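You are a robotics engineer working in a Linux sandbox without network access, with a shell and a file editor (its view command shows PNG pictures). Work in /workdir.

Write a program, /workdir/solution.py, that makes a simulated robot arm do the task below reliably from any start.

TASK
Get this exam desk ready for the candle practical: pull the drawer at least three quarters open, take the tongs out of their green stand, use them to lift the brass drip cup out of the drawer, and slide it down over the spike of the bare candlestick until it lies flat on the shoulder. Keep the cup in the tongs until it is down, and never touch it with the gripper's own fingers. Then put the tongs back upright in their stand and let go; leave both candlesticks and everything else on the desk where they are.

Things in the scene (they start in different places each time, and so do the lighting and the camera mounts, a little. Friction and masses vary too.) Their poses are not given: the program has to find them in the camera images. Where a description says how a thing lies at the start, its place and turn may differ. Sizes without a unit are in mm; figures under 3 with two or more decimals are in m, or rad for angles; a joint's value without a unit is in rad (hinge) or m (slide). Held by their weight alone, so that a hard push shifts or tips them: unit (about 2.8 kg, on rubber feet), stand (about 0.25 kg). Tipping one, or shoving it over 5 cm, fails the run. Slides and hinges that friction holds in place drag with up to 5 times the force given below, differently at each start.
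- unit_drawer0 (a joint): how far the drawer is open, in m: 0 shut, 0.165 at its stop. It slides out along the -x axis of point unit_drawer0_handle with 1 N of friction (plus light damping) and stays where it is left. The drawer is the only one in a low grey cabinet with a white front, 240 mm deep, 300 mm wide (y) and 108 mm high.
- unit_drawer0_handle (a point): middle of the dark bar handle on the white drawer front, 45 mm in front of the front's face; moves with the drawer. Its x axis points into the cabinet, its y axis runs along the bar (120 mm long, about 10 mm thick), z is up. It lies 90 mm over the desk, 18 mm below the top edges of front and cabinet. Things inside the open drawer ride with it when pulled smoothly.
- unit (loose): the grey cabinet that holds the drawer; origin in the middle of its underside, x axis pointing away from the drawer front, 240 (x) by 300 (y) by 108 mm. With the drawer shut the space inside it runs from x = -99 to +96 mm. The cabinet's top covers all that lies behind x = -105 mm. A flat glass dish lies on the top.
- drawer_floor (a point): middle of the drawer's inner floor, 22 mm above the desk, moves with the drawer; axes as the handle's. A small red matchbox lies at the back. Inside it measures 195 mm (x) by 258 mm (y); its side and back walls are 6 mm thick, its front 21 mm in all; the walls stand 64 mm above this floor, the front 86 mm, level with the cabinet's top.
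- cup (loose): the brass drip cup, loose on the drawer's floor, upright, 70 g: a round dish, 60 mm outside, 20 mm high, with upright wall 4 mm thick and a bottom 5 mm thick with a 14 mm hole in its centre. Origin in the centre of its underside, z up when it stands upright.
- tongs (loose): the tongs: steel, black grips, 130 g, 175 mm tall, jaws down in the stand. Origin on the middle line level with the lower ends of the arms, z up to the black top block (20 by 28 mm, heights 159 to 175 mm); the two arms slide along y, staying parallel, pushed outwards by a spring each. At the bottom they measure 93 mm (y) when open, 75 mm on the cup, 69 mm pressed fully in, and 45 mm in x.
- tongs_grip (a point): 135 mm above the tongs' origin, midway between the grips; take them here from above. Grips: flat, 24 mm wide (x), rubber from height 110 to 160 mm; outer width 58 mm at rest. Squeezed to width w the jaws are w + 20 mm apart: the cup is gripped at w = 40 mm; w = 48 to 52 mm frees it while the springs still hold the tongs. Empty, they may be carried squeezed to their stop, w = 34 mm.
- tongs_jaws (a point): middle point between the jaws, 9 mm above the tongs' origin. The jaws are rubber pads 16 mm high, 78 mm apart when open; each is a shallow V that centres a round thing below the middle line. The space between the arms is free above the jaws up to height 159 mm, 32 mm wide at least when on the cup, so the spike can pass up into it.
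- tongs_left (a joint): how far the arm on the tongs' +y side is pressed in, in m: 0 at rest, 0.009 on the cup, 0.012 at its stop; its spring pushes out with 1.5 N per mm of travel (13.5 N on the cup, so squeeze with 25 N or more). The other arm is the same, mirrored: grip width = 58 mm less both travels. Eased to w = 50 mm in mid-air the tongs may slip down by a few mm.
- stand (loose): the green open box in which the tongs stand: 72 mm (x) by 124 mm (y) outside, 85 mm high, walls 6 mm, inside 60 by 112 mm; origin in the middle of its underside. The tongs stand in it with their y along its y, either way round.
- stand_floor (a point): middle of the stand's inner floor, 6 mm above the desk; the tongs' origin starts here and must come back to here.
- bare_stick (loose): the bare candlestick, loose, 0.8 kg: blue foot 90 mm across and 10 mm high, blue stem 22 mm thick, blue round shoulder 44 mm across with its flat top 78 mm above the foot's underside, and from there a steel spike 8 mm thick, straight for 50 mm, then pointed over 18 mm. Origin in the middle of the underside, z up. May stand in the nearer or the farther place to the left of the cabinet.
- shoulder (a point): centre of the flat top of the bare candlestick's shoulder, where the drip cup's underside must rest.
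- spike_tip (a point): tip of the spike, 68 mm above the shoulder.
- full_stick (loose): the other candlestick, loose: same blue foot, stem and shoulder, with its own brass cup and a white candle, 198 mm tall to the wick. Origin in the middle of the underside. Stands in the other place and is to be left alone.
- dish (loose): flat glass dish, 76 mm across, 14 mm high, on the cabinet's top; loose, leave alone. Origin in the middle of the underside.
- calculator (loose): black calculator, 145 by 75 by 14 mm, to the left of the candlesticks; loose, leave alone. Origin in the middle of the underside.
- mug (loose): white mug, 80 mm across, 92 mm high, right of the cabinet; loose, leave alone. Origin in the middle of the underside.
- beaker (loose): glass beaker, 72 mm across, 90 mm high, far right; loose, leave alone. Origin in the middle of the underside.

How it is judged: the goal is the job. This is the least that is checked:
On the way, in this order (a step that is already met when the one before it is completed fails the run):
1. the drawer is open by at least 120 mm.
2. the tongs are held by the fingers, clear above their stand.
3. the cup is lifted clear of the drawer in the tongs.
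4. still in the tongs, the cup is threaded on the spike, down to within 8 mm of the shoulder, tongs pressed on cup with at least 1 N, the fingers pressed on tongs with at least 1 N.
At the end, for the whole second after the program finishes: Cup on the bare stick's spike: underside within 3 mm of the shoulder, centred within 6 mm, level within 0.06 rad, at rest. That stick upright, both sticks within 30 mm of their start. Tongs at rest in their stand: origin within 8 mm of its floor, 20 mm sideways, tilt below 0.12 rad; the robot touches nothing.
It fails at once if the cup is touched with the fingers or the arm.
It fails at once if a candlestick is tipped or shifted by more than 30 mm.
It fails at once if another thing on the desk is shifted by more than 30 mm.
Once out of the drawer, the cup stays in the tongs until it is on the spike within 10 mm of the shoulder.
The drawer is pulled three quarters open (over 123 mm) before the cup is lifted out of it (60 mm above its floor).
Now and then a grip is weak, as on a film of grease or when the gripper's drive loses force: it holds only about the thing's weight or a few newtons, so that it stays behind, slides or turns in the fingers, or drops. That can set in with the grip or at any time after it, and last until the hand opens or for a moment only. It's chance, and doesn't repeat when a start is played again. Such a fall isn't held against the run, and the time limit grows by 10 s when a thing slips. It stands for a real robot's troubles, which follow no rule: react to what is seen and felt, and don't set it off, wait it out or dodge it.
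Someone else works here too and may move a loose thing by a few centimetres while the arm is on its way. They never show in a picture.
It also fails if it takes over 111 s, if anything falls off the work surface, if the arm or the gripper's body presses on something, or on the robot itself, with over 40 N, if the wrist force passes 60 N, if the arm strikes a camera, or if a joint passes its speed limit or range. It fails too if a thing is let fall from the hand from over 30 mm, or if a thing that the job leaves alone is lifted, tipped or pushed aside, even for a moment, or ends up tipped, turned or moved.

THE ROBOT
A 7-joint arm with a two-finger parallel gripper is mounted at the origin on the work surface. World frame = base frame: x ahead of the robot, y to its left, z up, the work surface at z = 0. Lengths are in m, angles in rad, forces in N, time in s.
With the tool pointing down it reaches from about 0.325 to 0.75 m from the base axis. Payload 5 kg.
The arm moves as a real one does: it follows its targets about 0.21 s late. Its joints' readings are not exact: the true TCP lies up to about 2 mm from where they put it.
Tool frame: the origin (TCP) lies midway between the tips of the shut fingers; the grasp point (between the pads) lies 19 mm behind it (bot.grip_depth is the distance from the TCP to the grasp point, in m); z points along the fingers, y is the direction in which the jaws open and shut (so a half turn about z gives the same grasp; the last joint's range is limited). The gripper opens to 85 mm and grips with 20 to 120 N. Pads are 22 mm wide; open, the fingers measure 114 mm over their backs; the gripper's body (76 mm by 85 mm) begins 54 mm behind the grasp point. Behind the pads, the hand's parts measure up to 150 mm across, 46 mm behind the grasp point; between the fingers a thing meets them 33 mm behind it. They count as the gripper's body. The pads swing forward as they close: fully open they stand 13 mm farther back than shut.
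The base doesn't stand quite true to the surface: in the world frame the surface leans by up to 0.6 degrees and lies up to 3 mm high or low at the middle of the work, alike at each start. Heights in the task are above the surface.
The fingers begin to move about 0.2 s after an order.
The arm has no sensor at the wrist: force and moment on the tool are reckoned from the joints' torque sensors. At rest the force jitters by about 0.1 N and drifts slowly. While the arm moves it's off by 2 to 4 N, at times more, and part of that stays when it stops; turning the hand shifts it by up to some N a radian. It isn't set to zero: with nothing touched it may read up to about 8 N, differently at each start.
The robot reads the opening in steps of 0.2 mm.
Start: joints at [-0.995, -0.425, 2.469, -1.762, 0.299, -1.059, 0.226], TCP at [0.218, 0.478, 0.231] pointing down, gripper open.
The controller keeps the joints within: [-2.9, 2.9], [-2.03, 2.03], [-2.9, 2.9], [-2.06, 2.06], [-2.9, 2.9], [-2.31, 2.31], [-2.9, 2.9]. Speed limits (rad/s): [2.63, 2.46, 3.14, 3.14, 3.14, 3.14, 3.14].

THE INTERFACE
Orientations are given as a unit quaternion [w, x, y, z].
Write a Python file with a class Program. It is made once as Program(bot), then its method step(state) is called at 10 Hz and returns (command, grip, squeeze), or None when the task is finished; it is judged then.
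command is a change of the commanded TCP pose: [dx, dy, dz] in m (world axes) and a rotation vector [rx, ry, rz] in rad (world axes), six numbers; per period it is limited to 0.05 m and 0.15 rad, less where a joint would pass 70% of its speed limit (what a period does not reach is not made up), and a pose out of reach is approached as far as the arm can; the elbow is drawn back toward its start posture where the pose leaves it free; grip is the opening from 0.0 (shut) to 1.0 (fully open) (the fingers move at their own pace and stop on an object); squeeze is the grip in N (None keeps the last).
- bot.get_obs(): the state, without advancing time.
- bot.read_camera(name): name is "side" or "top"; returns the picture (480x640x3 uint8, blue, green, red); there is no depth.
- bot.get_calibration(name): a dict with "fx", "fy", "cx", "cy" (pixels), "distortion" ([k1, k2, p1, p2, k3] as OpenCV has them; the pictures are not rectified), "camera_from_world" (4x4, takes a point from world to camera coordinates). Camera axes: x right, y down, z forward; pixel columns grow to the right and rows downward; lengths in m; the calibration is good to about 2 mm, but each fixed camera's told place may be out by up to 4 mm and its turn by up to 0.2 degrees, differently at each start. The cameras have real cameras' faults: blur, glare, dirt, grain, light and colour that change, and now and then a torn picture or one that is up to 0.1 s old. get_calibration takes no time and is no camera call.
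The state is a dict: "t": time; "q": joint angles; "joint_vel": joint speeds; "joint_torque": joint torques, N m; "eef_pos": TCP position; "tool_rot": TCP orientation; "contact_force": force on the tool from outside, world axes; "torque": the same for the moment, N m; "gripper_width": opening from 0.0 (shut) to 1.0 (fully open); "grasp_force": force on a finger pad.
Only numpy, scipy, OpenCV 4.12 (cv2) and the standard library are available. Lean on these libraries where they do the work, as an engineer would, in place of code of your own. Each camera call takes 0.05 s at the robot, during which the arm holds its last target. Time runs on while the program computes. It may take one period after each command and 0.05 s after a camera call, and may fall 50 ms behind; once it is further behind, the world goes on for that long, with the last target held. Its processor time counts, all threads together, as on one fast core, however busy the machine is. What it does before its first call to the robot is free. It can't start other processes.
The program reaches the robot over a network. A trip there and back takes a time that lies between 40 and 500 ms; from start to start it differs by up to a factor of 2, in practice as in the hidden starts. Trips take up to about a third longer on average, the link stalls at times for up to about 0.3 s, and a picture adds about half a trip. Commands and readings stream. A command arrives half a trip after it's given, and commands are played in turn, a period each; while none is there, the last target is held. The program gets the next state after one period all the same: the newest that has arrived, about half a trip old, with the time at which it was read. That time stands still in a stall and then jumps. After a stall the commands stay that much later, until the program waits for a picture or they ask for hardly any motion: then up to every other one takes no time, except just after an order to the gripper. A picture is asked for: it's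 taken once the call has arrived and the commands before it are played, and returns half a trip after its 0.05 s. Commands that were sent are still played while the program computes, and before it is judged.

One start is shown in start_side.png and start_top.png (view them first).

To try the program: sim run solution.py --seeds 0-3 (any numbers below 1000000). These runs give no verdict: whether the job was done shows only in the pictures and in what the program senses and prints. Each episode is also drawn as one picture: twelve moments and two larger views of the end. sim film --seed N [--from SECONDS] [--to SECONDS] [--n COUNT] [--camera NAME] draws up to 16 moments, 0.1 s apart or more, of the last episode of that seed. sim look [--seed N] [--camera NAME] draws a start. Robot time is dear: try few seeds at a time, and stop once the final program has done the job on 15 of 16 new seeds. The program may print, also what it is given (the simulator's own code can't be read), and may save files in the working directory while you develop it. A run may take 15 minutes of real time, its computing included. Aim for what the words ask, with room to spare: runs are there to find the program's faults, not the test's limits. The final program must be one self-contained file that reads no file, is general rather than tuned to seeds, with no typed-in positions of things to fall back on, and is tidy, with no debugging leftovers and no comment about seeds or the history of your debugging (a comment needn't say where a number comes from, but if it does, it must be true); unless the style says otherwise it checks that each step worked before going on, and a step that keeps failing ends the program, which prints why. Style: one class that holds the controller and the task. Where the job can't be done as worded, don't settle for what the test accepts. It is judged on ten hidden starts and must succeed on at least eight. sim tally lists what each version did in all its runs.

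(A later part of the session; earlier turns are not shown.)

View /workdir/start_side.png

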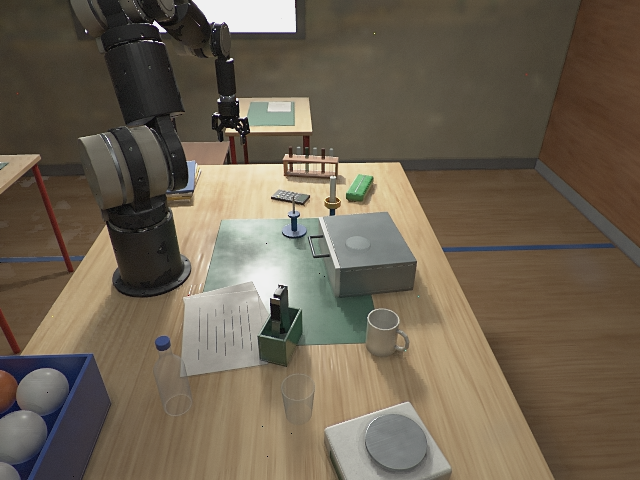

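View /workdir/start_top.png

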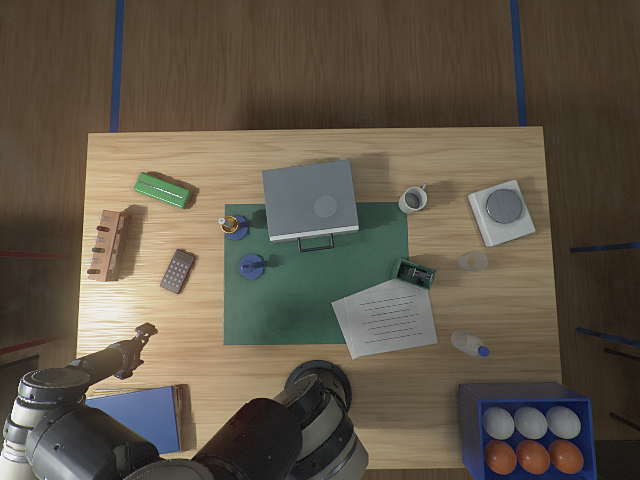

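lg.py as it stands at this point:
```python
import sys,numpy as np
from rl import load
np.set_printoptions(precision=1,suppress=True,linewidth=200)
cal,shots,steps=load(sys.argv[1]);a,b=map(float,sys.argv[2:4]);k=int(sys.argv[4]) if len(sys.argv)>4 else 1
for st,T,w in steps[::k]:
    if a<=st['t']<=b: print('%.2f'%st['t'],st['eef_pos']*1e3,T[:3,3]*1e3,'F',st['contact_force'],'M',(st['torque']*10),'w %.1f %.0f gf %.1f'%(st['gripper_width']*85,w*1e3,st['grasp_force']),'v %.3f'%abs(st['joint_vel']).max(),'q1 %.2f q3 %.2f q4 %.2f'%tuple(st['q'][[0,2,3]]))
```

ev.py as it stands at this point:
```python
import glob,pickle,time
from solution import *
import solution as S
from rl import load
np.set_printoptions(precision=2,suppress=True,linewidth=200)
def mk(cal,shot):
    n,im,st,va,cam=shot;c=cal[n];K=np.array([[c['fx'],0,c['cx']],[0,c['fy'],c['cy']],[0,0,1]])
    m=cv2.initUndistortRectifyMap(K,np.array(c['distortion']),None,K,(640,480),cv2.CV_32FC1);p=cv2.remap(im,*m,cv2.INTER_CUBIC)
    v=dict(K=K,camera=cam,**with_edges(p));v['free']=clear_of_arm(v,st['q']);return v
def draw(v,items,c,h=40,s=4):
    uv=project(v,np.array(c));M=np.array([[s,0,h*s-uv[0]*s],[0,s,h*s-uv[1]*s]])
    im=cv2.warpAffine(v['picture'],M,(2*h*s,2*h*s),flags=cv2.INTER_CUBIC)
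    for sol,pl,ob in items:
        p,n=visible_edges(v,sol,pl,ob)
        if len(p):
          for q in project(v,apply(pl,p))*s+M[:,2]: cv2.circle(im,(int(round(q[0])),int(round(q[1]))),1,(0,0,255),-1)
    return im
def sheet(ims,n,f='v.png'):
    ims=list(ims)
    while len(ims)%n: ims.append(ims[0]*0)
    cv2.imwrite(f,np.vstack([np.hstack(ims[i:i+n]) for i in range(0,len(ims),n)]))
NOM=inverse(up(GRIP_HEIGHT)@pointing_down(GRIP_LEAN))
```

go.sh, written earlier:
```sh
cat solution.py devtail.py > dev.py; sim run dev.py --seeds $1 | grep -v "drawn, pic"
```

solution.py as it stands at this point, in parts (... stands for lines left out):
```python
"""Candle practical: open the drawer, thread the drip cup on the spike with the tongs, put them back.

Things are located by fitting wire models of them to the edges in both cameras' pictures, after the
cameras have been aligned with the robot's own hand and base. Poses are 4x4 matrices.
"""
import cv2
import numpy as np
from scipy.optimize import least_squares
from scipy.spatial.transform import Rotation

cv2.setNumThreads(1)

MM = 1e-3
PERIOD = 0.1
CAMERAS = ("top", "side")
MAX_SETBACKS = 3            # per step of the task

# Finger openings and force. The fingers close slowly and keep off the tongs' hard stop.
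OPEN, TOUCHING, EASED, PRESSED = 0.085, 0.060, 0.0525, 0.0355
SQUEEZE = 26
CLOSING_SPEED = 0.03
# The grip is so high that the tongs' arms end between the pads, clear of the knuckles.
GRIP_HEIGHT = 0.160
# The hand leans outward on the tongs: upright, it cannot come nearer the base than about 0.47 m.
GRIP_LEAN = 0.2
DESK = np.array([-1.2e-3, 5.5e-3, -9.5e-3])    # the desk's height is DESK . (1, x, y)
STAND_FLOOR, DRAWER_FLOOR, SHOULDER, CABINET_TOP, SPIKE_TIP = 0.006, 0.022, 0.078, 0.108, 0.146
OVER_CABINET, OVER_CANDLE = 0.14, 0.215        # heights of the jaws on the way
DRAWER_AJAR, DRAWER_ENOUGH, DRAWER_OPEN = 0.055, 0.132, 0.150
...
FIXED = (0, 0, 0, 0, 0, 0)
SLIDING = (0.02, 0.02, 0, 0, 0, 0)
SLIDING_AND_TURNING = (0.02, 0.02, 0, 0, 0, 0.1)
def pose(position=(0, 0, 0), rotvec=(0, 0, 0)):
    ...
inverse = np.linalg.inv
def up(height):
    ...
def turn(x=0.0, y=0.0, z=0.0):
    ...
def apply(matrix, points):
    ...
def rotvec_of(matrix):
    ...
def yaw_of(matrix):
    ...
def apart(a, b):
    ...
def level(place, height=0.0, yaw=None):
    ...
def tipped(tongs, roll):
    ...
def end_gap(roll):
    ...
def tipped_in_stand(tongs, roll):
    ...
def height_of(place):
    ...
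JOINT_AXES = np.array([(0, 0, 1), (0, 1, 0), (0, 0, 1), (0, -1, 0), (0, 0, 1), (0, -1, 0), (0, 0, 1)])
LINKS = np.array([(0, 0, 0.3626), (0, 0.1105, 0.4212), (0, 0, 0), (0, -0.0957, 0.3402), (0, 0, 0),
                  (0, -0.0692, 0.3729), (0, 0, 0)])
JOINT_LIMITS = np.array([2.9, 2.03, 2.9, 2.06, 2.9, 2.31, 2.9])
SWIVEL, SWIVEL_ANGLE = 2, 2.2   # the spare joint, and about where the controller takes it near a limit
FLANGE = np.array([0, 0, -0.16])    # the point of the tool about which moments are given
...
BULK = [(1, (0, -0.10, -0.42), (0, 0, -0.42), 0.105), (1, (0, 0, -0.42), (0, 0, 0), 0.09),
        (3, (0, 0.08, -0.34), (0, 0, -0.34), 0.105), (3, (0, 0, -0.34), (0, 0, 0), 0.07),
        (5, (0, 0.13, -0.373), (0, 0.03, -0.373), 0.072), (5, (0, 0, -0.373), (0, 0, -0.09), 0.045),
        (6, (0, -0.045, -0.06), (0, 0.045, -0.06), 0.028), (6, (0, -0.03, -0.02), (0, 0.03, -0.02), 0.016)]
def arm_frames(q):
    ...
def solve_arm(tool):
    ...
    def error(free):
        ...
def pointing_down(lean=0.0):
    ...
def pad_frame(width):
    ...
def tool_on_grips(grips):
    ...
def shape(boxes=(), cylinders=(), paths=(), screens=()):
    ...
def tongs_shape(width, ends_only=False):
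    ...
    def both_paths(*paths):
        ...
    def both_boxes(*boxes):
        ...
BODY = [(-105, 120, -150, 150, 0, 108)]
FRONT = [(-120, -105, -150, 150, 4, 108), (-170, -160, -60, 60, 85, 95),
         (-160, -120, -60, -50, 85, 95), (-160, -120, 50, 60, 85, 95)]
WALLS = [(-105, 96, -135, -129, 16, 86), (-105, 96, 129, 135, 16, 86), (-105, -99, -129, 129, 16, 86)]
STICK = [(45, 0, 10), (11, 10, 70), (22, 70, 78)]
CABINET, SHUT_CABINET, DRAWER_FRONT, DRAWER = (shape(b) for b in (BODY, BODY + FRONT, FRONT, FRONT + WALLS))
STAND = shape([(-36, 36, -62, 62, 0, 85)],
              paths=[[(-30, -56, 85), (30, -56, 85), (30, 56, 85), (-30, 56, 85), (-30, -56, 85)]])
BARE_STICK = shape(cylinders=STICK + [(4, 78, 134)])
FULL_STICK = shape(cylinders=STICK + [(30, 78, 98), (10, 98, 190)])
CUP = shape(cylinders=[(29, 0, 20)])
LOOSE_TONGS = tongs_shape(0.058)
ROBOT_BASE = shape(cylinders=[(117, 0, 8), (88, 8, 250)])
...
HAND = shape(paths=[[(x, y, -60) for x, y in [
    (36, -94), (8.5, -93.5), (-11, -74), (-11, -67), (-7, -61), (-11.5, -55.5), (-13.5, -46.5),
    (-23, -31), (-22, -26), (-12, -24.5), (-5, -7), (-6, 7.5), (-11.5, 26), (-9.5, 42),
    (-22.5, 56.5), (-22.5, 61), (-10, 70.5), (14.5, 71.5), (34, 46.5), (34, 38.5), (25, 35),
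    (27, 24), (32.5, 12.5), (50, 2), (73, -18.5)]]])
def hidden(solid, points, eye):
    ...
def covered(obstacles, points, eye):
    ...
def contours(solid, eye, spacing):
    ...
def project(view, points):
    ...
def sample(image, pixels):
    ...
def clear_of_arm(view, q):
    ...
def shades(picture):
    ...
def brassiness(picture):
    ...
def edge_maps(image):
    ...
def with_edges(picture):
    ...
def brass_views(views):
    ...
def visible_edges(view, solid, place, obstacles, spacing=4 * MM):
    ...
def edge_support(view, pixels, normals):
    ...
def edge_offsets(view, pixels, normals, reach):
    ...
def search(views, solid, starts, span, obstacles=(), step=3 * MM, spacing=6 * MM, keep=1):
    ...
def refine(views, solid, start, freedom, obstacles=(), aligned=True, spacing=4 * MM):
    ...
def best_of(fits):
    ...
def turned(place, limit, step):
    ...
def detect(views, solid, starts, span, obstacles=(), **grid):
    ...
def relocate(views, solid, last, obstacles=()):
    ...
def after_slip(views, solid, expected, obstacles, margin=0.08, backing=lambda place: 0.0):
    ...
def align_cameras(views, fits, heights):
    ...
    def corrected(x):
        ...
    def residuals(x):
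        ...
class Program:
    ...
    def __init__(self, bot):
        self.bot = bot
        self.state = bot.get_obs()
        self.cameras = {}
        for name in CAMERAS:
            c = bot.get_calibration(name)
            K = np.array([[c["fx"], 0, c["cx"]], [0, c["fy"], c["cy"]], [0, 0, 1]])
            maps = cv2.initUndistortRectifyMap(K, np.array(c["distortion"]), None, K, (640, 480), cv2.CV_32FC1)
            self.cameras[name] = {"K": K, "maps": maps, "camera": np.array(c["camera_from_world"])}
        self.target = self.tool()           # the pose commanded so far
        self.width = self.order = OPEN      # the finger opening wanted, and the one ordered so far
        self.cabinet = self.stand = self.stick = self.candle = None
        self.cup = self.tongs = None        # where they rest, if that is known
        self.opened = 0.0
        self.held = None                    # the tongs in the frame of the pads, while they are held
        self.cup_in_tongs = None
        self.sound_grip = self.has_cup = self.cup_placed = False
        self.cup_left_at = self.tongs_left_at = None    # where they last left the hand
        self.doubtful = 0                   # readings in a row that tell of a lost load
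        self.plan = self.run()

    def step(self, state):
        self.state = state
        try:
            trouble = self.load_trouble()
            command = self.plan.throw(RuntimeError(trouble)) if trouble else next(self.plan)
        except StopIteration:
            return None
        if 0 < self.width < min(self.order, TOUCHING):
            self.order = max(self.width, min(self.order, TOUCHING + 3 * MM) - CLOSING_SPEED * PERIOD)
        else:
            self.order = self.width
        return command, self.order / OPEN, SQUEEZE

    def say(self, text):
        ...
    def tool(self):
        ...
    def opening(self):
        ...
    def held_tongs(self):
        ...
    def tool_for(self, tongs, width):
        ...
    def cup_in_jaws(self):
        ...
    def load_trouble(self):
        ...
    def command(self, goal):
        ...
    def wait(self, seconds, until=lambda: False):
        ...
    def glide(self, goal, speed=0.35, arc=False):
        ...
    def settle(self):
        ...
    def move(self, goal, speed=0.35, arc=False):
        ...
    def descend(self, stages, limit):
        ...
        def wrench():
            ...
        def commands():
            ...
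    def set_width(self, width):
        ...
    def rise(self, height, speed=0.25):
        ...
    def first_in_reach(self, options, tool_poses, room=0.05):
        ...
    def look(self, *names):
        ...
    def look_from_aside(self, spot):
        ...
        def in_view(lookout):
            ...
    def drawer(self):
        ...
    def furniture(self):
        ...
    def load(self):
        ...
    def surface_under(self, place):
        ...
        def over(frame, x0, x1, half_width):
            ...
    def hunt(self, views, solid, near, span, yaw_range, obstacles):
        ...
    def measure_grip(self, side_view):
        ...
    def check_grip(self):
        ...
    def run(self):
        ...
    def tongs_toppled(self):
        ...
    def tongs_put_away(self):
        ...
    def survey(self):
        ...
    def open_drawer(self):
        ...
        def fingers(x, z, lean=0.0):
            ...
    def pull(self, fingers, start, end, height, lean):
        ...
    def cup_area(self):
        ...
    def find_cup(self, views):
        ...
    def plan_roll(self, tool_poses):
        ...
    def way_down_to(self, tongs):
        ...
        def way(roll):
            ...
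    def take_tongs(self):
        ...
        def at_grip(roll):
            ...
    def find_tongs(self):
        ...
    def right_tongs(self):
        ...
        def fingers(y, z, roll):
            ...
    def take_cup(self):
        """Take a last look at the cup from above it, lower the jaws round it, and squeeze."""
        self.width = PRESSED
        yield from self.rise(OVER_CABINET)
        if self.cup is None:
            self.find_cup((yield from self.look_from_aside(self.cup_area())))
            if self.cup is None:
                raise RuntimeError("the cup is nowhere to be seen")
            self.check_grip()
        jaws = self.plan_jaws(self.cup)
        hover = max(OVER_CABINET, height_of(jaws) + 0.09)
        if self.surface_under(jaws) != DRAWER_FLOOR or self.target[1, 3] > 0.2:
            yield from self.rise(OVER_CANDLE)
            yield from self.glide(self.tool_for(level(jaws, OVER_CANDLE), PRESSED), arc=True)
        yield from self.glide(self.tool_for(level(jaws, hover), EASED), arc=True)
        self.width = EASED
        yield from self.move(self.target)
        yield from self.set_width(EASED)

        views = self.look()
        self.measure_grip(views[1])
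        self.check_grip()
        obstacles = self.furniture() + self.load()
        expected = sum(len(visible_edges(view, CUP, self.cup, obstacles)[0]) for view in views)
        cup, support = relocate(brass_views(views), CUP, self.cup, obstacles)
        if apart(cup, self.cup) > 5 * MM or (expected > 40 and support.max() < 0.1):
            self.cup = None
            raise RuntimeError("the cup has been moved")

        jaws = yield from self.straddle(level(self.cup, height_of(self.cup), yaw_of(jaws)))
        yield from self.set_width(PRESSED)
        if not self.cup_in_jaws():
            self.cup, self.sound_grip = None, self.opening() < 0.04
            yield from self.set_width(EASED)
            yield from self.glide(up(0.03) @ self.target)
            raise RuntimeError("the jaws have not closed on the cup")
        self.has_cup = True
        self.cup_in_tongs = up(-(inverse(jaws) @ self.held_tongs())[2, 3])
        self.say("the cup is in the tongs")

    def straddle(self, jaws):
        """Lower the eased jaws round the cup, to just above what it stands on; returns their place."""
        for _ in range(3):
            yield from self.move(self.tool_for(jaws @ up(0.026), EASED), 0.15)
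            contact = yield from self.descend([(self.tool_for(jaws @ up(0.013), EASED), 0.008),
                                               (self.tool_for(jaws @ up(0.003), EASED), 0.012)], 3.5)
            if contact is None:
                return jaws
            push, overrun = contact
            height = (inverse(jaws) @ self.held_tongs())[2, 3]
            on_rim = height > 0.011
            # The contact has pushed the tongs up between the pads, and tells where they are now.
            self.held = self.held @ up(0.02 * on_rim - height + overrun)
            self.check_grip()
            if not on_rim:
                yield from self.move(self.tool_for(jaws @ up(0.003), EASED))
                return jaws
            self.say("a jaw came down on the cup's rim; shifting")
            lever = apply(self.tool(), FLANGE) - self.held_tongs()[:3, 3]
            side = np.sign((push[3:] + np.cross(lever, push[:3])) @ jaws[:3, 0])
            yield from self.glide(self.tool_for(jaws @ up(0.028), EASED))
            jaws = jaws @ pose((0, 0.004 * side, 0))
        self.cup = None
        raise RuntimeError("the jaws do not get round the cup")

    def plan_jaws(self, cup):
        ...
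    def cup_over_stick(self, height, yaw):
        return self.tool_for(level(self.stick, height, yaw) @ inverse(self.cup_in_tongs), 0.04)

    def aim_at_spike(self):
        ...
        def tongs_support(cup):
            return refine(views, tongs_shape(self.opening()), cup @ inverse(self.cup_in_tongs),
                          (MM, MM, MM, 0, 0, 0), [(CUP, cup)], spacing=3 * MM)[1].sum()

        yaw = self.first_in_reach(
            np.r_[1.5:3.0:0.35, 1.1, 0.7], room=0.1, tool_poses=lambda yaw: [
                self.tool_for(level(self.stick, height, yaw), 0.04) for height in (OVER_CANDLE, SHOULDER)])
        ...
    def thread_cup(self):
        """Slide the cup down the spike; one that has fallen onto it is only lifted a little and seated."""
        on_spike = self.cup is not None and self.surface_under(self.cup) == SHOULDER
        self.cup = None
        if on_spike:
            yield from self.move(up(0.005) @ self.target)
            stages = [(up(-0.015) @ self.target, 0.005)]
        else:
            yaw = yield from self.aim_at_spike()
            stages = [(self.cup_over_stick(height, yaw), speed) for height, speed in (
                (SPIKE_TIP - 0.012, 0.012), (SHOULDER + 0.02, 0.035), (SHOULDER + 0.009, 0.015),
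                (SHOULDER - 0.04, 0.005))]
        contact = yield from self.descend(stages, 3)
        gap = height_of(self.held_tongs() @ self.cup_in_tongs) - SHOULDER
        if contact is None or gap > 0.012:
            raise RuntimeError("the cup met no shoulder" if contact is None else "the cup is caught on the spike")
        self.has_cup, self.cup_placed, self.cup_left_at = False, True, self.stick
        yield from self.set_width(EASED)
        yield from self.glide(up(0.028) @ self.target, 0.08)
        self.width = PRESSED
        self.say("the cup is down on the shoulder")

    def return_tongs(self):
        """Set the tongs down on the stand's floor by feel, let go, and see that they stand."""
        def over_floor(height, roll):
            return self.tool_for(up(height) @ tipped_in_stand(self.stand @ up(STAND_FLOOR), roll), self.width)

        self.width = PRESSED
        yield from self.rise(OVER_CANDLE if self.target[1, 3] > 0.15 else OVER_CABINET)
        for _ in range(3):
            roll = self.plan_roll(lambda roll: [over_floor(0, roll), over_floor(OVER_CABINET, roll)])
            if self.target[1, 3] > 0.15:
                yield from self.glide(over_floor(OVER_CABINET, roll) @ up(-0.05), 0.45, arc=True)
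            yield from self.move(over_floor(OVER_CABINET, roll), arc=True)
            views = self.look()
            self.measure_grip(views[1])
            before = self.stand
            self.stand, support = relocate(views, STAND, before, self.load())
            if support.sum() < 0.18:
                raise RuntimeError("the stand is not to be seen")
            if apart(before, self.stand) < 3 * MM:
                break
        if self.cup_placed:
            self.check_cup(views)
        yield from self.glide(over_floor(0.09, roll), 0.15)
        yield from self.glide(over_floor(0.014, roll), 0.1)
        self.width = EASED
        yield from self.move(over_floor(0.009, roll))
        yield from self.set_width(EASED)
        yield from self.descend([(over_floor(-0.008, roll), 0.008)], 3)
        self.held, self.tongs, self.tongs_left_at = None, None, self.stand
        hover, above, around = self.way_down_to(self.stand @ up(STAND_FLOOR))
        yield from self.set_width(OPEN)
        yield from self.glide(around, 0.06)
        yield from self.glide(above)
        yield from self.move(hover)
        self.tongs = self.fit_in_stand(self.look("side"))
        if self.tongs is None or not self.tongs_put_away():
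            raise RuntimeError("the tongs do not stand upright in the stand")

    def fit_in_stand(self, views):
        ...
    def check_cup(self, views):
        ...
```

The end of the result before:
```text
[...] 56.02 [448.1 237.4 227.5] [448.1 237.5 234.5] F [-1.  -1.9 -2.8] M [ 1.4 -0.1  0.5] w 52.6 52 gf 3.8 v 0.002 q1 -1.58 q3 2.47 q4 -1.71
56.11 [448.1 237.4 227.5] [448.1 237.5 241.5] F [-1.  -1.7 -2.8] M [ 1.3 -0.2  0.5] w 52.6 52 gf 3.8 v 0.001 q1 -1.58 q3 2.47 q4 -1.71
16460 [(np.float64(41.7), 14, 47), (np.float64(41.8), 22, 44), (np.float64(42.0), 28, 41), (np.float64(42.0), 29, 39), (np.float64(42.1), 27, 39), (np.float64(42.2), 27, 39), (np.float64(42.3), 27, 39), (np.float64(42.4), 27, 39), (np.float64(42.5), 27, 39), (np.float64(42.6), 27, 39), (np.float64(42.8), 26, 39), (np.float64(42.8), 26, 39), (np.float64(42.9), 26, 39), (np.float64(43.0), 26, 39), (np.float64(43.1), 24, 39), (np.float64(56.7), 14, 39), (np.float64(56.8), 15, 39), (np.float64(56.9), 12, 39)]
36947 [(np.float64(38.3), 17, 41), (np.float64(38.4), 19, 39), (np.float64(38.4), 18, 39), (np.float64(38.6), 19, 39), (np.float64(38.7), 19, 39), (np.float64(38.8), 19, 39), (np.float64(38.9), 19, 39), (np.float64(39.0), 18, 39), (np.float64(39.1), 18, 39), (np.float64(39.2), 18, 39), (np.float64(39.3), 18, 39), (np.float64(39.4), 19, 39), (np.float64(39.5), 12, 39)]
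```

```bash
cd /workdir && python3 lg.py 36947 37.9 43.5 1 | cut -c1-130; python3 - <<'E'
from ev import *
for f in sorted(glob.glob('runs/*')):
    cal,shots,steps=load(f);a=np.array([(s[0]['gripper_width']*85,s[0]['grasp_force'],s[2]*1e3) for s in steps if 37.5<s[0]['gripper_width']*85<40.5 and s[0]['grasp_force']>22])
    if len(a): print(f,len(a),np.median(a,0),a[:,1].max(),np.abs(np.diff(a[:,1])).mean().round(2))
E
```

```text
37.96 [ 499.4 -104.5  166.4] [ 499.5 -104.5  166.7] F [-0.3 -4.  -3.2] M [-4.9 -3.1  3.5] w 49.8 37 gf 5.9 v 0.010 q1 -2.50 q3 2.5
38.06 [ 499.5 -104.5  166.6] [ 499.5 -104.5  166.7] F [-0.2 -4.1 -3. ] M [-4.9 -2.9  3.6] w 46.8 36 gf 8.1 v 0.009 q1 -2.50 q3 2.5
38.16 [ 499.5 -104.6  166.7] [ 499.5 -104.5  166.7] F [-0.2 -4.4  5.4] M [-6.  -0.3  3.5] w 43.8 36 gf 11.1 v 0.012 q1 -2.50 q3 2.
38.26 [ 499.6 -104.8  166.9] [ 499.5 -104.5  166.7] F [-0.5 -3.5 15.5] M [-3.4  3.8  3.4] w 41.0 36 gf 14.2 v 0.009 q1 -2.50 q3 2.
38.36 [ 499.6 -104.9  167.1] [ 499.5 -104.5  166.7] F [-0.6 -3.4 17.4] M [-2.8  4.6  3.5] w 39.4 36 gf 23.8 v 0.007 q1 -2.50 q3 2.
38.45 [ 499.6 -104.8  167.1] [ 499.5 -104.5  166.7] F [-0.5 -4.1 15.8] M [-4.5  3.6  3.6] w 39.4 36 gf 23.9 v 0.009 q1 -2.50 q3 2.
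38.56 [ 499.6 -104.8  167.1] [ 499.5 -104.5  166.7] F [-0.3 -3.8 16.8] M [-4.1  3.4  3.4] w 39.4 36 gf 23.9 v 0.007 q1 -2.50 q3 2.
38.66 [ 499.6 -104.8  167.1] [ 499.5 -104.5  166.7] F [-0.3 -3.8 17.3] M [-3.6  3.1  3.4] w 39.4 36 gf 24.0 v 0.008 q1 -2.50 q3 2.
38.76 [ 499.6 -104.8  167.1] [ 499.5 -104.5  166.7] F [-0.2 -3.9 17.2] M [-3.8  2.6  3.4] w 39.4 36 gf 24.0 v 0.007 q1 -2.50 q3 2.
38.86 [ 499.6 -104.8  167.1] [ 499.5 -104.5  166.7] F [ 0.1 -3.8 16.8] M [-3.9  2.2  3.5] w 39.4 36 gf 24.0 v 0.007 q1 -2.50 q3 2.
38.96 [ 499.5 -104.8  167.1] [ 499.5 -104.5  166.7] F [-0.1 -3.7 16.5] M [-4.   1.8  3.4] w 39.4 36 gf 24.0 v 0.007 q1 -2.50 q3 2.
39.06 [ 499.5 -104.8  167.1] [ 499.5 -104.5  166.7] F [ 0.1 -3.8 16.5] M [-4.   1.5  3.5] w 39.4 36 gf 24.0 v 0.006 q1 -2.50 q3 2.
39.16 [ 499.5 -104.8  167.1] [ 499.5 -104.5  168.6] F [ 0.2 -3.8 16.4] M [-4.   1.2  3.5] w 39.4 36 gf 23.9 v 0.005 q1 -2.50 q3 2.
39.26 [ 499.5 -104.8  167.1] [ 499.5 -104.5  174. ] F [ 0.3 -3.9 16.3] M [-4.1  0.8  3.5] w 39.4 36 gf 23.9 v 0.006 q1 -2.50 q3 2.
39.36 [ 499.5 -104.8  167.1] [ 499.5 -104.5  182.9] F [ 0.1 -3.7 16.6] M [-3.9  1.5  3.4] w 39.4 36 gf 23.9 v 0.004 q1 -2.50 q3 2.
39.46 [ 499.5 -104.9  167.2] [ 499.5 -104.5  194.9] F [-0.1 -3.4  9.6] M [-3.2 -0.1  3.6] w 39.4 36 gf 24.7 v 0.008 q1 -2.50 q3 2.
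39.55 [ 499.1 -104.9  168. ] [ 499.5 -104.5  209.5] F [-1.1 -4.5 -3.8] M [-5.8 -2.7  3.7] w 39.2 36 gf 26.3 v 0.066 q1 -2.50 q3 2.
39.66 [ 498.3 -105.2  172.3] [ 499.5 -104.5  226.1] F [ 2.5 -3.5 -6.3] M [-5.9 -6.4  5.1] w 38.2 36 gf 27.2 v 0.178 q1 -2.50 q3 2.
39.76 [ 498.8 -105.4  180.5] [ 499.5 -104.5  244.2] F [-3.3 -6.5 -3.4] M [-6.6 -0.5  4.3] w 38.2 36 gf 31.3 v 0.193 q1 -2.49 q3 2.
39.86 [ 499.3 -104.9  191.9] [ 499.5 -104.5  262.9] F [ 1.3 -2.3 -5.9] M [-4.2 -5.7  3.6] w 38.2 36 gf 29.3 v 0.317 q1 -2.49 q3 2.
39.96 [ 499.8 -104.3  205.9] [ 499.5 -104.5  281.7] F [-4.  -5.4 -2.1] M [-5.4  1.7  5.5] w 38.2 36 gf 30.7 v 0.329 q1 -2.48 q3 2.
40.06 [ 500.  -104.   221.8] [ 499.5 -104.5  299.7] F [ 0.9 -1.7 -5.8] M [-3.3 -6.3  1. ] w 38.2 36 gf 30.7 v 0.418 q1 -2.47 q3 2.
40.16 [ 500.1 -103.9  239.1] [ 499.5 -104.5  316.4] F [-2.1 -4.5 -2.1] M [-4.8  0.9  6.4] w 38.2 36 gf 29.4 v 0.441 q1 -2.47 q3 2.
40.26 [ 500.3 -103.8  257.4] [ 499.5 -104.5  331. ] F [-0.1 -1.3 -5. ] M [-2.3 -5.6 -0.8] w 38.2 36 gf 31.5 v 0.466 q1 -2.46 q3 2.
40.36 [ 500.3 -103.8  275.9] [ 499.5 -104.5  342.9] F [-1.2 -3.9 -2.5] M [-4.9  0.4  7.3] w 38.2 36 gf 28.7 v 0.483 q1 -2.45 q3 2.
40.46 [ 500.4 -103.8  294. ] [ 499.5 -104.5  351.8] F [-3.  -3.6 -4.2] M [-3.9 -2.8  0.8] w 38.2 36 gf 32.2 v 0.444 q1 -2.45 q3 2.
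40.56 [ 500.3 -103.9  310.9] [ 499.5 -104.5  357.3] F [-1.3 -3.3 -2.7] M [-4.7  0.5  7.6] w 38.2 36 gf 28.5 v 0.444 q1 -2.45 q3 2.
40.66 [ 500.3 -104.   325.9] [ 499.5 -104.5  359.1] F [-3.6 -3.2 -3.3] M [-3.  -2.1 -0.1] w 38.2 36 gf 32.7 v 0.353 q1 -2.44 q3 2.
40.75 [ 500.1 -104.1  337.6] [ 499.9 -102.3  359.1] F [ 0.9 -3.4 -2.8] M [-4.8 -1.7  7.5] w 38.2 36 gf 27.6 v 0.346 q1 -2.44 q3 2.
40.86 [ 500.  -104.1  348.1] [501.2 -95.7 359.1] F [-4.4 -4.  -3. ] M [-3.8 -1.   0.5] w 38.2 36 gf 33.2 v 0.196 q1 -2.44 q3 2.48 
40.96 [ 500.  -103.9  354.1] [503.  -84.9 359. ] F [ 1.9 -3.  -3.4] M [-4.6 -3.4  6.4] w 38.2 36 gf 27.7 v 0.166 q1 -2.44 q3 2.48 
41.06 [ 499.8 -103.8  357. ] [505.2 -69.8 358.9] F [-3.8 -3.1 -3. ] M [-2.9 -1.4 -0.2] w 38.2 36 gf 33.1 v 0.058 q1 -2.44 q3 2.48 
41.16 [ 499.8 -103.3  358.1] [507.3 -50.6 358.7] F [ 1.6 -2.6 -4. ] M [-4.4 -3.8  5.4] w 38.2 36 gf 27.9 v 0.054 q1 -2.44 q3 2.48 
41.26 [500.8 -98.4 358.3] [508.8 -27.8 358.5] F [-4.6 -5.5 -1.6] M [-4.5  1.3  2.7] w 38.2 36 gf 32.6 v 0.148 q1 -2.43 q3 2.48 q4 
41.35 [502.5 -89.  358.7] [509.4  -1.8 358.4] F [ 1.7 -3.  -4.2] M [-4.2 -5.2  3.8] w 38.2 36 gf 29.3 v 0.235 q1 -2.41 q3 2.49 q4 
41.45 [504.3 -74.9 358.8] [508.4  26.6 358.1] F [-3.3 -6.9 -2.1] M [-6.   0.5  4.8] w 38.2 36 gf 31.7 v 0.319 q1 -2.39 q3 2.51 q4 
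41.56 [506.6 -55.5 358.9] [505.7  56.5 357.9] F [ 1.8 -2.6 -4.2] M [-3.1 -5.2  4. ] w 38.2 36 gf 29.0 v 0.388 q1 -2.35 q3 2.53 q4 
41.66 [508.3 -34.1 358.8] [501.2  86.7 357.7] F [-2.3 -6.3 -1.6] M [-5.3  0.7  5.3] w 38.2 36 gf 31.0 v 0.453 q1 -2.31 q3 2.54 q4 
41.76 [509.1  -9.4 358.6] [494.9 116.  357.5] F [ 1.7 -2.4 -3. ] M [-1.5 -4.6  2. ] w 38.2 36 gf 30.3 v 0.508 q1 -2.26 q3 2.57 q4 
41.86 [508.6  17.9 358.3] [487.4 143.5 357.3] F [-0.6 -4.3 -2.1] M [-3.7 -0.9  4.7] w 38.2 36 gf 30.3 v 0.553 q1 -2.20 q3 2.59 q4 
41.96 [506.5  47.1 358.1] [479.2 168.3 357.1] F [ 1.5 -2.  -4. ] M [ 0.8 -5.6 -0.1] w 38.2 36 gf 31.3 v 0.576 q1 -2.15 q3 2.62 q4 
42.06 [502.5  77.  358. ] [470.9 189.8 356.9] F [ 0.2 -3.4 -2.1] M [-3.6 -0.7  7. ] w 38.2 36 gf 28.8 v 0.586 q1 -2.09 q3 2.64 q4 
42.16 [496.8 106.5 357.8] [463.1 207.5 356.8] F [ 1.  -2.4 -5.6] M [-0.3 -3.3 -0.5] w 38.2 36 gf 32.1 v 0.589 q1 -2.03 q3 2.66 q4 
42.26 [489.7 134.6 357.6] [456.5 221.3 356.7] F [-1.5 -2.2 -1.2] M [ 0.5 -1.1  5. ] w 38.2 36 gf 28.5 v 0.548 q1 -1.98 q3 2.69 q4 
42.36 [481.7 160.2 357.5] [451.5 231.2 356.6] F [ 1.2 -1.1 -6.1] M [ 1.9 -3.5 -1.6] w 38.2 36 gf 32.2 v 0.557 q1 -1.92 q3 2.71 q4 
42.46 [473.4 182.8 357.4] [448.3 237.1 356.5] F [-0.8 -2.9 -1.4] M [ 0.3 -1.5  5.7] w 38.2 36 gf 28.4 v 0.457 q1 -1.87 q3 2.72 q4 
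42.56 [465.3 201.9 357.3] [447.3 239.1 356.5] F [-0.3 -0.9 -4.5] M [ 1.3 -0.3 -2.4] w 38.2 36 gf 32.3 v 0.484 q1 -1.83 q3 2.73 q4 
42.66 [458.3 217.1 357.2] [447.3 239.1 353.4] F [-0.5 -1.7 -1.1] M [ 1.6 -1.2  4.8] w 38.2 36 gf 28.3 v 0.335 q1 -1.79 q3 2.74 q4 
42.76 [452.6 228.5 357.1] [447.3 239.1 344.7] F [-0.7  0.2 -6.2] M [ 3.8 -0.9 -3.8] w 38.2 36 gf 32.5 v 0.358 q1 -1.76 q3 2.74 q4 
42.86 [448.9 235.6 356.9] [447.3 239.1 333. ] F [-2.1 -1.8 -1.5] M [1.8 0.3 3.9] w 38.2 36 gf 28.1 v 0.178 q1 -1.74 q3 2.74 q4 -1.
42.96 [447.9 237.9 356.2] [447.3 239.1 321.2] F [-0.9 -0.4 -5.4] M [ 3.   0.2 -3.7] w 38.2 36 gf 32.6 v 0.227 q1 -1.73 q3 2.73 q4 
43.05 [448.5 237.9 353.6] [447.3 239.1 312.6] F [-2.6 -2.  -1.2] M [1.3 0.5 2.7] w 38.2 36 gf 27.8 v 0.172 q1 -1.72 q3 2.72 q4 -1.
43.16 [448.3 238.  346.1] [447.3 239.1 309.5] F [-0.2  0.2 -4.5] M [ 2.9  0.  -4. ] w 38.2 36 gf 32.6 v 0.243 q1 -1.71 q3 2.71 q4 
43.26 [447.9 238.2 336. ] [447.3 239.1 309.5] F [-1.5 -2.1 -0.7] M [0.8 0.1 4.1] w 38.2 36 gf 28.0 v 0.323 q1 -1.70 q3 2.70 q4 -1.
43.35 [447.6 238.4 326.1] [447.3 239.1 309.5] F [ 1.2  0.2 -4.8] M [ 3.3 -1.1 -2.7] w 38.2 36 gf 32.8 v 0.270 q1 -1.70 q3 2.69 q4 
43.45 [447.3 238.4 317.2] [447.3 239.1 309.5] F [-0.2 -1.5 -1.6] M [ 1.4 -1.2  4.2] w 38.2 36 gf 27.8 v 0.216 q1 -1.69 q3 2.68 q4 
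runs/10580.pkl 113 [38.82 26.4  36.  ] 26.820017248392105 0.04
runs/12604.pkl 135 [39.02 26.36 34.  ] 26.456541940569878 0.04
runs/14482.pkl 114 [38.62 26.34 36.  ] 26.343187876045704 0.03
runs/15031.pkl 248 [38.22 26.44 34.  ] 26.669248156249523 0.03
runs/16460.pkl 150 [39.22 26.42 35.5 ] 26.60082746297121 0.05
runs/16548.pkl 120 [39.22 26.4  36.  ] 26.40843115746975 0.02
runs/19407.pkl 108 [39.02 26.38 36.  ] 26.4976142719388 0.01
runs/22720.pkl 127 [39.02 26.4  36.  ] 26.406673192977905 0.03
runs/28635.pkl 140 [39.41 26.41 34.  ] 26.41498412936926 0.03
runs/33482.pkl 115 [39.02 26.42 36.  ] 26.433689296245575 0.03
runs/36947.pkl 160 [38.22 29.86 35.5 ] 33.21950890123844 3.35
runs/41273.pkl 116 [39.22 26.41 36.  ] 27.755462676286697 0.11
runs/41783.pkl 161 [39.22 26.38 34.  ] 26.38309434056282 0.03
runs/52934.pkl 125 [39.02 26.45 36.  ] 26.710428670048714 0.03
runs/5456.pkl 116 [39.41 26.44 36.  ] 26.451524645090103 0.04
runs/7813.pkl 110 [38.62 26.43 36.  ] 26.441752463579178 0.05
```

```bash
cd /workdir && python3 - <<'E'
s=open('solution.py').read()
def r(a,b):
    global s
    assert s.count(a)==1,a
    s=s.replace(a,b)
r('import cv2\n','from collections import deque\n\nimport cv2\n')
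r('''        self.plan = self.run()
''','''        self.pad_forces = deque(maxlen=6)   # the latest readings
        self.plan = self.run()
''')
r('''        self.state = state
        try:
''','''        self.state = state
        self.pad_forces.append(state["grasp_force"])
        try:
''')
r("OPEN, TOUCHING, EASED, PRESSED = 0.085, 0.060, 0.0525, 0.0355","OPEN, TOUCHING, EASED, ON_CUP, PRESSED = 0.085, 0.060, 0.0525, 0.040, 0.0355")
r("inverse(self.cup_in_tongs), 0.04)","inverse(self.cup_in_tongs), ON_CUP)")
r("level(self.stick, height, yaw), 0.04)","level(self.stick, height, yaw), ON_CUP)")
r('''yaw_of(jaws)))
        yield from self.set_width(PRESSED)
''','''yaw_of(jaws)))
        yield from self.glide(self.tool_for(jaws @ up(0.003), ON_CUP))
        yield from self.set_width(PRESSED)
''')
r('''            if not on_rim:
                yield from self.move(self.tool_for(jaws @ up(0.003), EASED))
                return jaws
''','''            if not on_rim:
                return jaws
''')
r('''"""Lower the eased jaws round the cup, to just above what it stands on; returns their place."""''','''"""Lower the eased jaws round the cup, down to about what it stands on; returns their place."""''')
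a=s[s.index("        contact = yield from self.descend(stages, 3)\n"):s.index("        self.has_cup, self.cup_placed, self.cup_left_at")]
r(a,"        yield from self.seat_cup(stages)\n")
r('''    def return_tongs(self):
''','''    def seat_cup(self, stages):
        """Lower the cup until it bears on the shoulder. A push felt early counts if it comes again there."""
        gap = np.inf
        for _ in range(4):
            ahead = [stage for stage in stages if stage[0][2, 3] < self.target[2, 3]]
            # Chatter of the fingers shows in the wrist force too.
            if (yield from self.descend(ahead, 3 + np.ptp(self.pad_forces))) is None:
                raise RuntimeError("the cup met no shoulder")
            before, gap = gap, height_of(self.held_tongs() @ self.cup_in_tongs) - SHOULDER
            again = before - gap < 0.002
            if gap < (0.012 if again else 0.003):
                return
            if again:
                break
            yield from self.move(up(0.003) @ self.target)
        raise RuntimeError("the cup is caught on the spike")

    def return_tongs(self):
''')
open('solution.py','w').write(s)
E
sh go.sh 207;  sh go.sh 0
```

```text
seed 207: ran (78.99 s, 3.15 s of it while the program computed)
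  peaks (forces smoothed over 0.04 s; joint_speed as a share of its limit): {'wrist_N': 12.12, 'joint_speed': 0.38}
  printed:
    runs/36947.pkl
          .  8.3 reloc SHUT_CABINET [-0.32  0.33] [0.65 0.39]
          . 18.9 reloc CABINET [-0.27 -0.51] [0.55 0.38]
     18.9 s: the drawer is 149 mm open
          . 18.9 cup [-27.73  -3.22  22.  ]
          . 18.9 roll -0.36 [ 0.4  -0.46]
          . 21.9 reloc STAND [0. 0.] [0.32]
          . 21.9 roll -0.24 [ 0.4  -0.46]
          . 21.9 roll -0.36 [ 0.4  -0.46]
          . 30.3 grip [ -0.04   0.   160.4 ] pitch 0.001 None w 35.8 F 16.06
     30.3 s: the tongs are in the hand
          . 33.2 grip [  0.49   0.   161.06] pitch -0.002 None w 52.6 F 3.88
          . 33.2 reloc CUP [0. 0.] [0.   0.25]
          . 37.8 descend None h 25.5
     39.6 s: the cup is in the tongs
          . 44.7 reloc BARE_STICK [0.04 0.54] [0.43 0.35]
          . 45.9 cup in tongs [ 2.23  0.11 -2.55] yaw 1.50 [0.45 0.24]
          . 52.4 descend (array([-0.83,  0.19,  8.31]), 0.9) h 78.4
     53.5 s: the cup is down on the shoulder
          . 54.4 roll -0.24 [ 0.4  -0.46]
          . 60.5 grip [  0.01   0.   161.08] pitch 0.001 None w 35.8 F 16.07
          . 60.5 reloc STAND [0. 0.] [0.25 0.38]
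          . 65.9 descend (array([0.39, 0.53, 5.54]), 1.8) h 16.3
          . 65.9 roll -0.36 [ 0.4  -0.46]
          . 69.9 in stand [-508.44  342.35    1.2 ] [0.01 0.01 0.27]
     69.9 s: return tongs: the tongs do not stand upright in the stand
          . 77.5 reloc STAND [0.55 1.16] [0.48 0.41]
          . 77.5 in stand [-1.79  8.31  6.  ] [-0. -0.  0.]
     77.5 s: done: the cup is on the shoulder and the tongs are back in their stand
1 run
seed 0: ran (67.56 s, 1.54 s of it while the program computed)
  peaks (forces smoothed over 0.04 s; joint_speed as a share of its limit): {'wrist_N': 14.87, 'joint_speed': 0.35}
  printed:
    runs/28635.pkl
          .  6.3 reloc SHUT_CABINET [0.21 0.  ] [0.64 0.55]
          . 17.7 reloc CABINET [ 0.13 -0.13] [0.56 0.59]
     17.7 s: the drawer is 148 mm open
          . 17.7 cup [-29.82  59.94  22.  ]
          . 17.7 roll 0.00 [ 0.39 -0.21]
          . 19.8 reloc STAND [0. 0.] [0.49]
          . 19.8 roll 0.00 [ 0.39 -0.21]
          . 19.8 roll 0.00 [ 0.39 -0.21]
          . 25.3 grip [ -0.92  -0.   160.73] pitch -0.002 None w 35.8 F 16.18
     25.3 s: the tongs are in the hand
          . 29.0 grip [ -0.76  -0.   160.95] pitch -0.006 None w 52.6 F 3.84
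          . 29.0 reloc CUP [-0.46 -0.01] [0.41 0.35]
          . 33.8 descend None h 25.6
     35.6 s: the cup is in the tongs
          . 41.3 reloc BARE_STICK [-0.06 -0.04] [0.49 0.44]
          . 42.4 cup in tongs [ 1.49  0.97 -3.03] yaw 1.50 [0.36 0.42]
          . 49.1 descend (array([-0.81, -0.6 ,  9.52]), 1.0) h 78.2
     50.3 s: the cup is down on the shoulder
          . 51.2 roll 0.00 [ 0.39 -0.21]
          . 57.5 grip [ -1.05   0.   161.47] pitch -0.005 None w 35.8 F 16.00
          . 57.5 reloc STAND [0. 0.] [0.   0.55]
          . 63.2 descend (array([-0.27,  0.16,  9.74]), 2.3) h 4.3
          . 63.2 roll 0.00 [ 0.39 -0.21]
          . 66.1 in stand [ 0.46 -1.49  6.  ] [ 0.   -0.01 -0.  ]
     66.1 s: done: the cup is on the shoulder and the tongs are back in their stand
1 run
```

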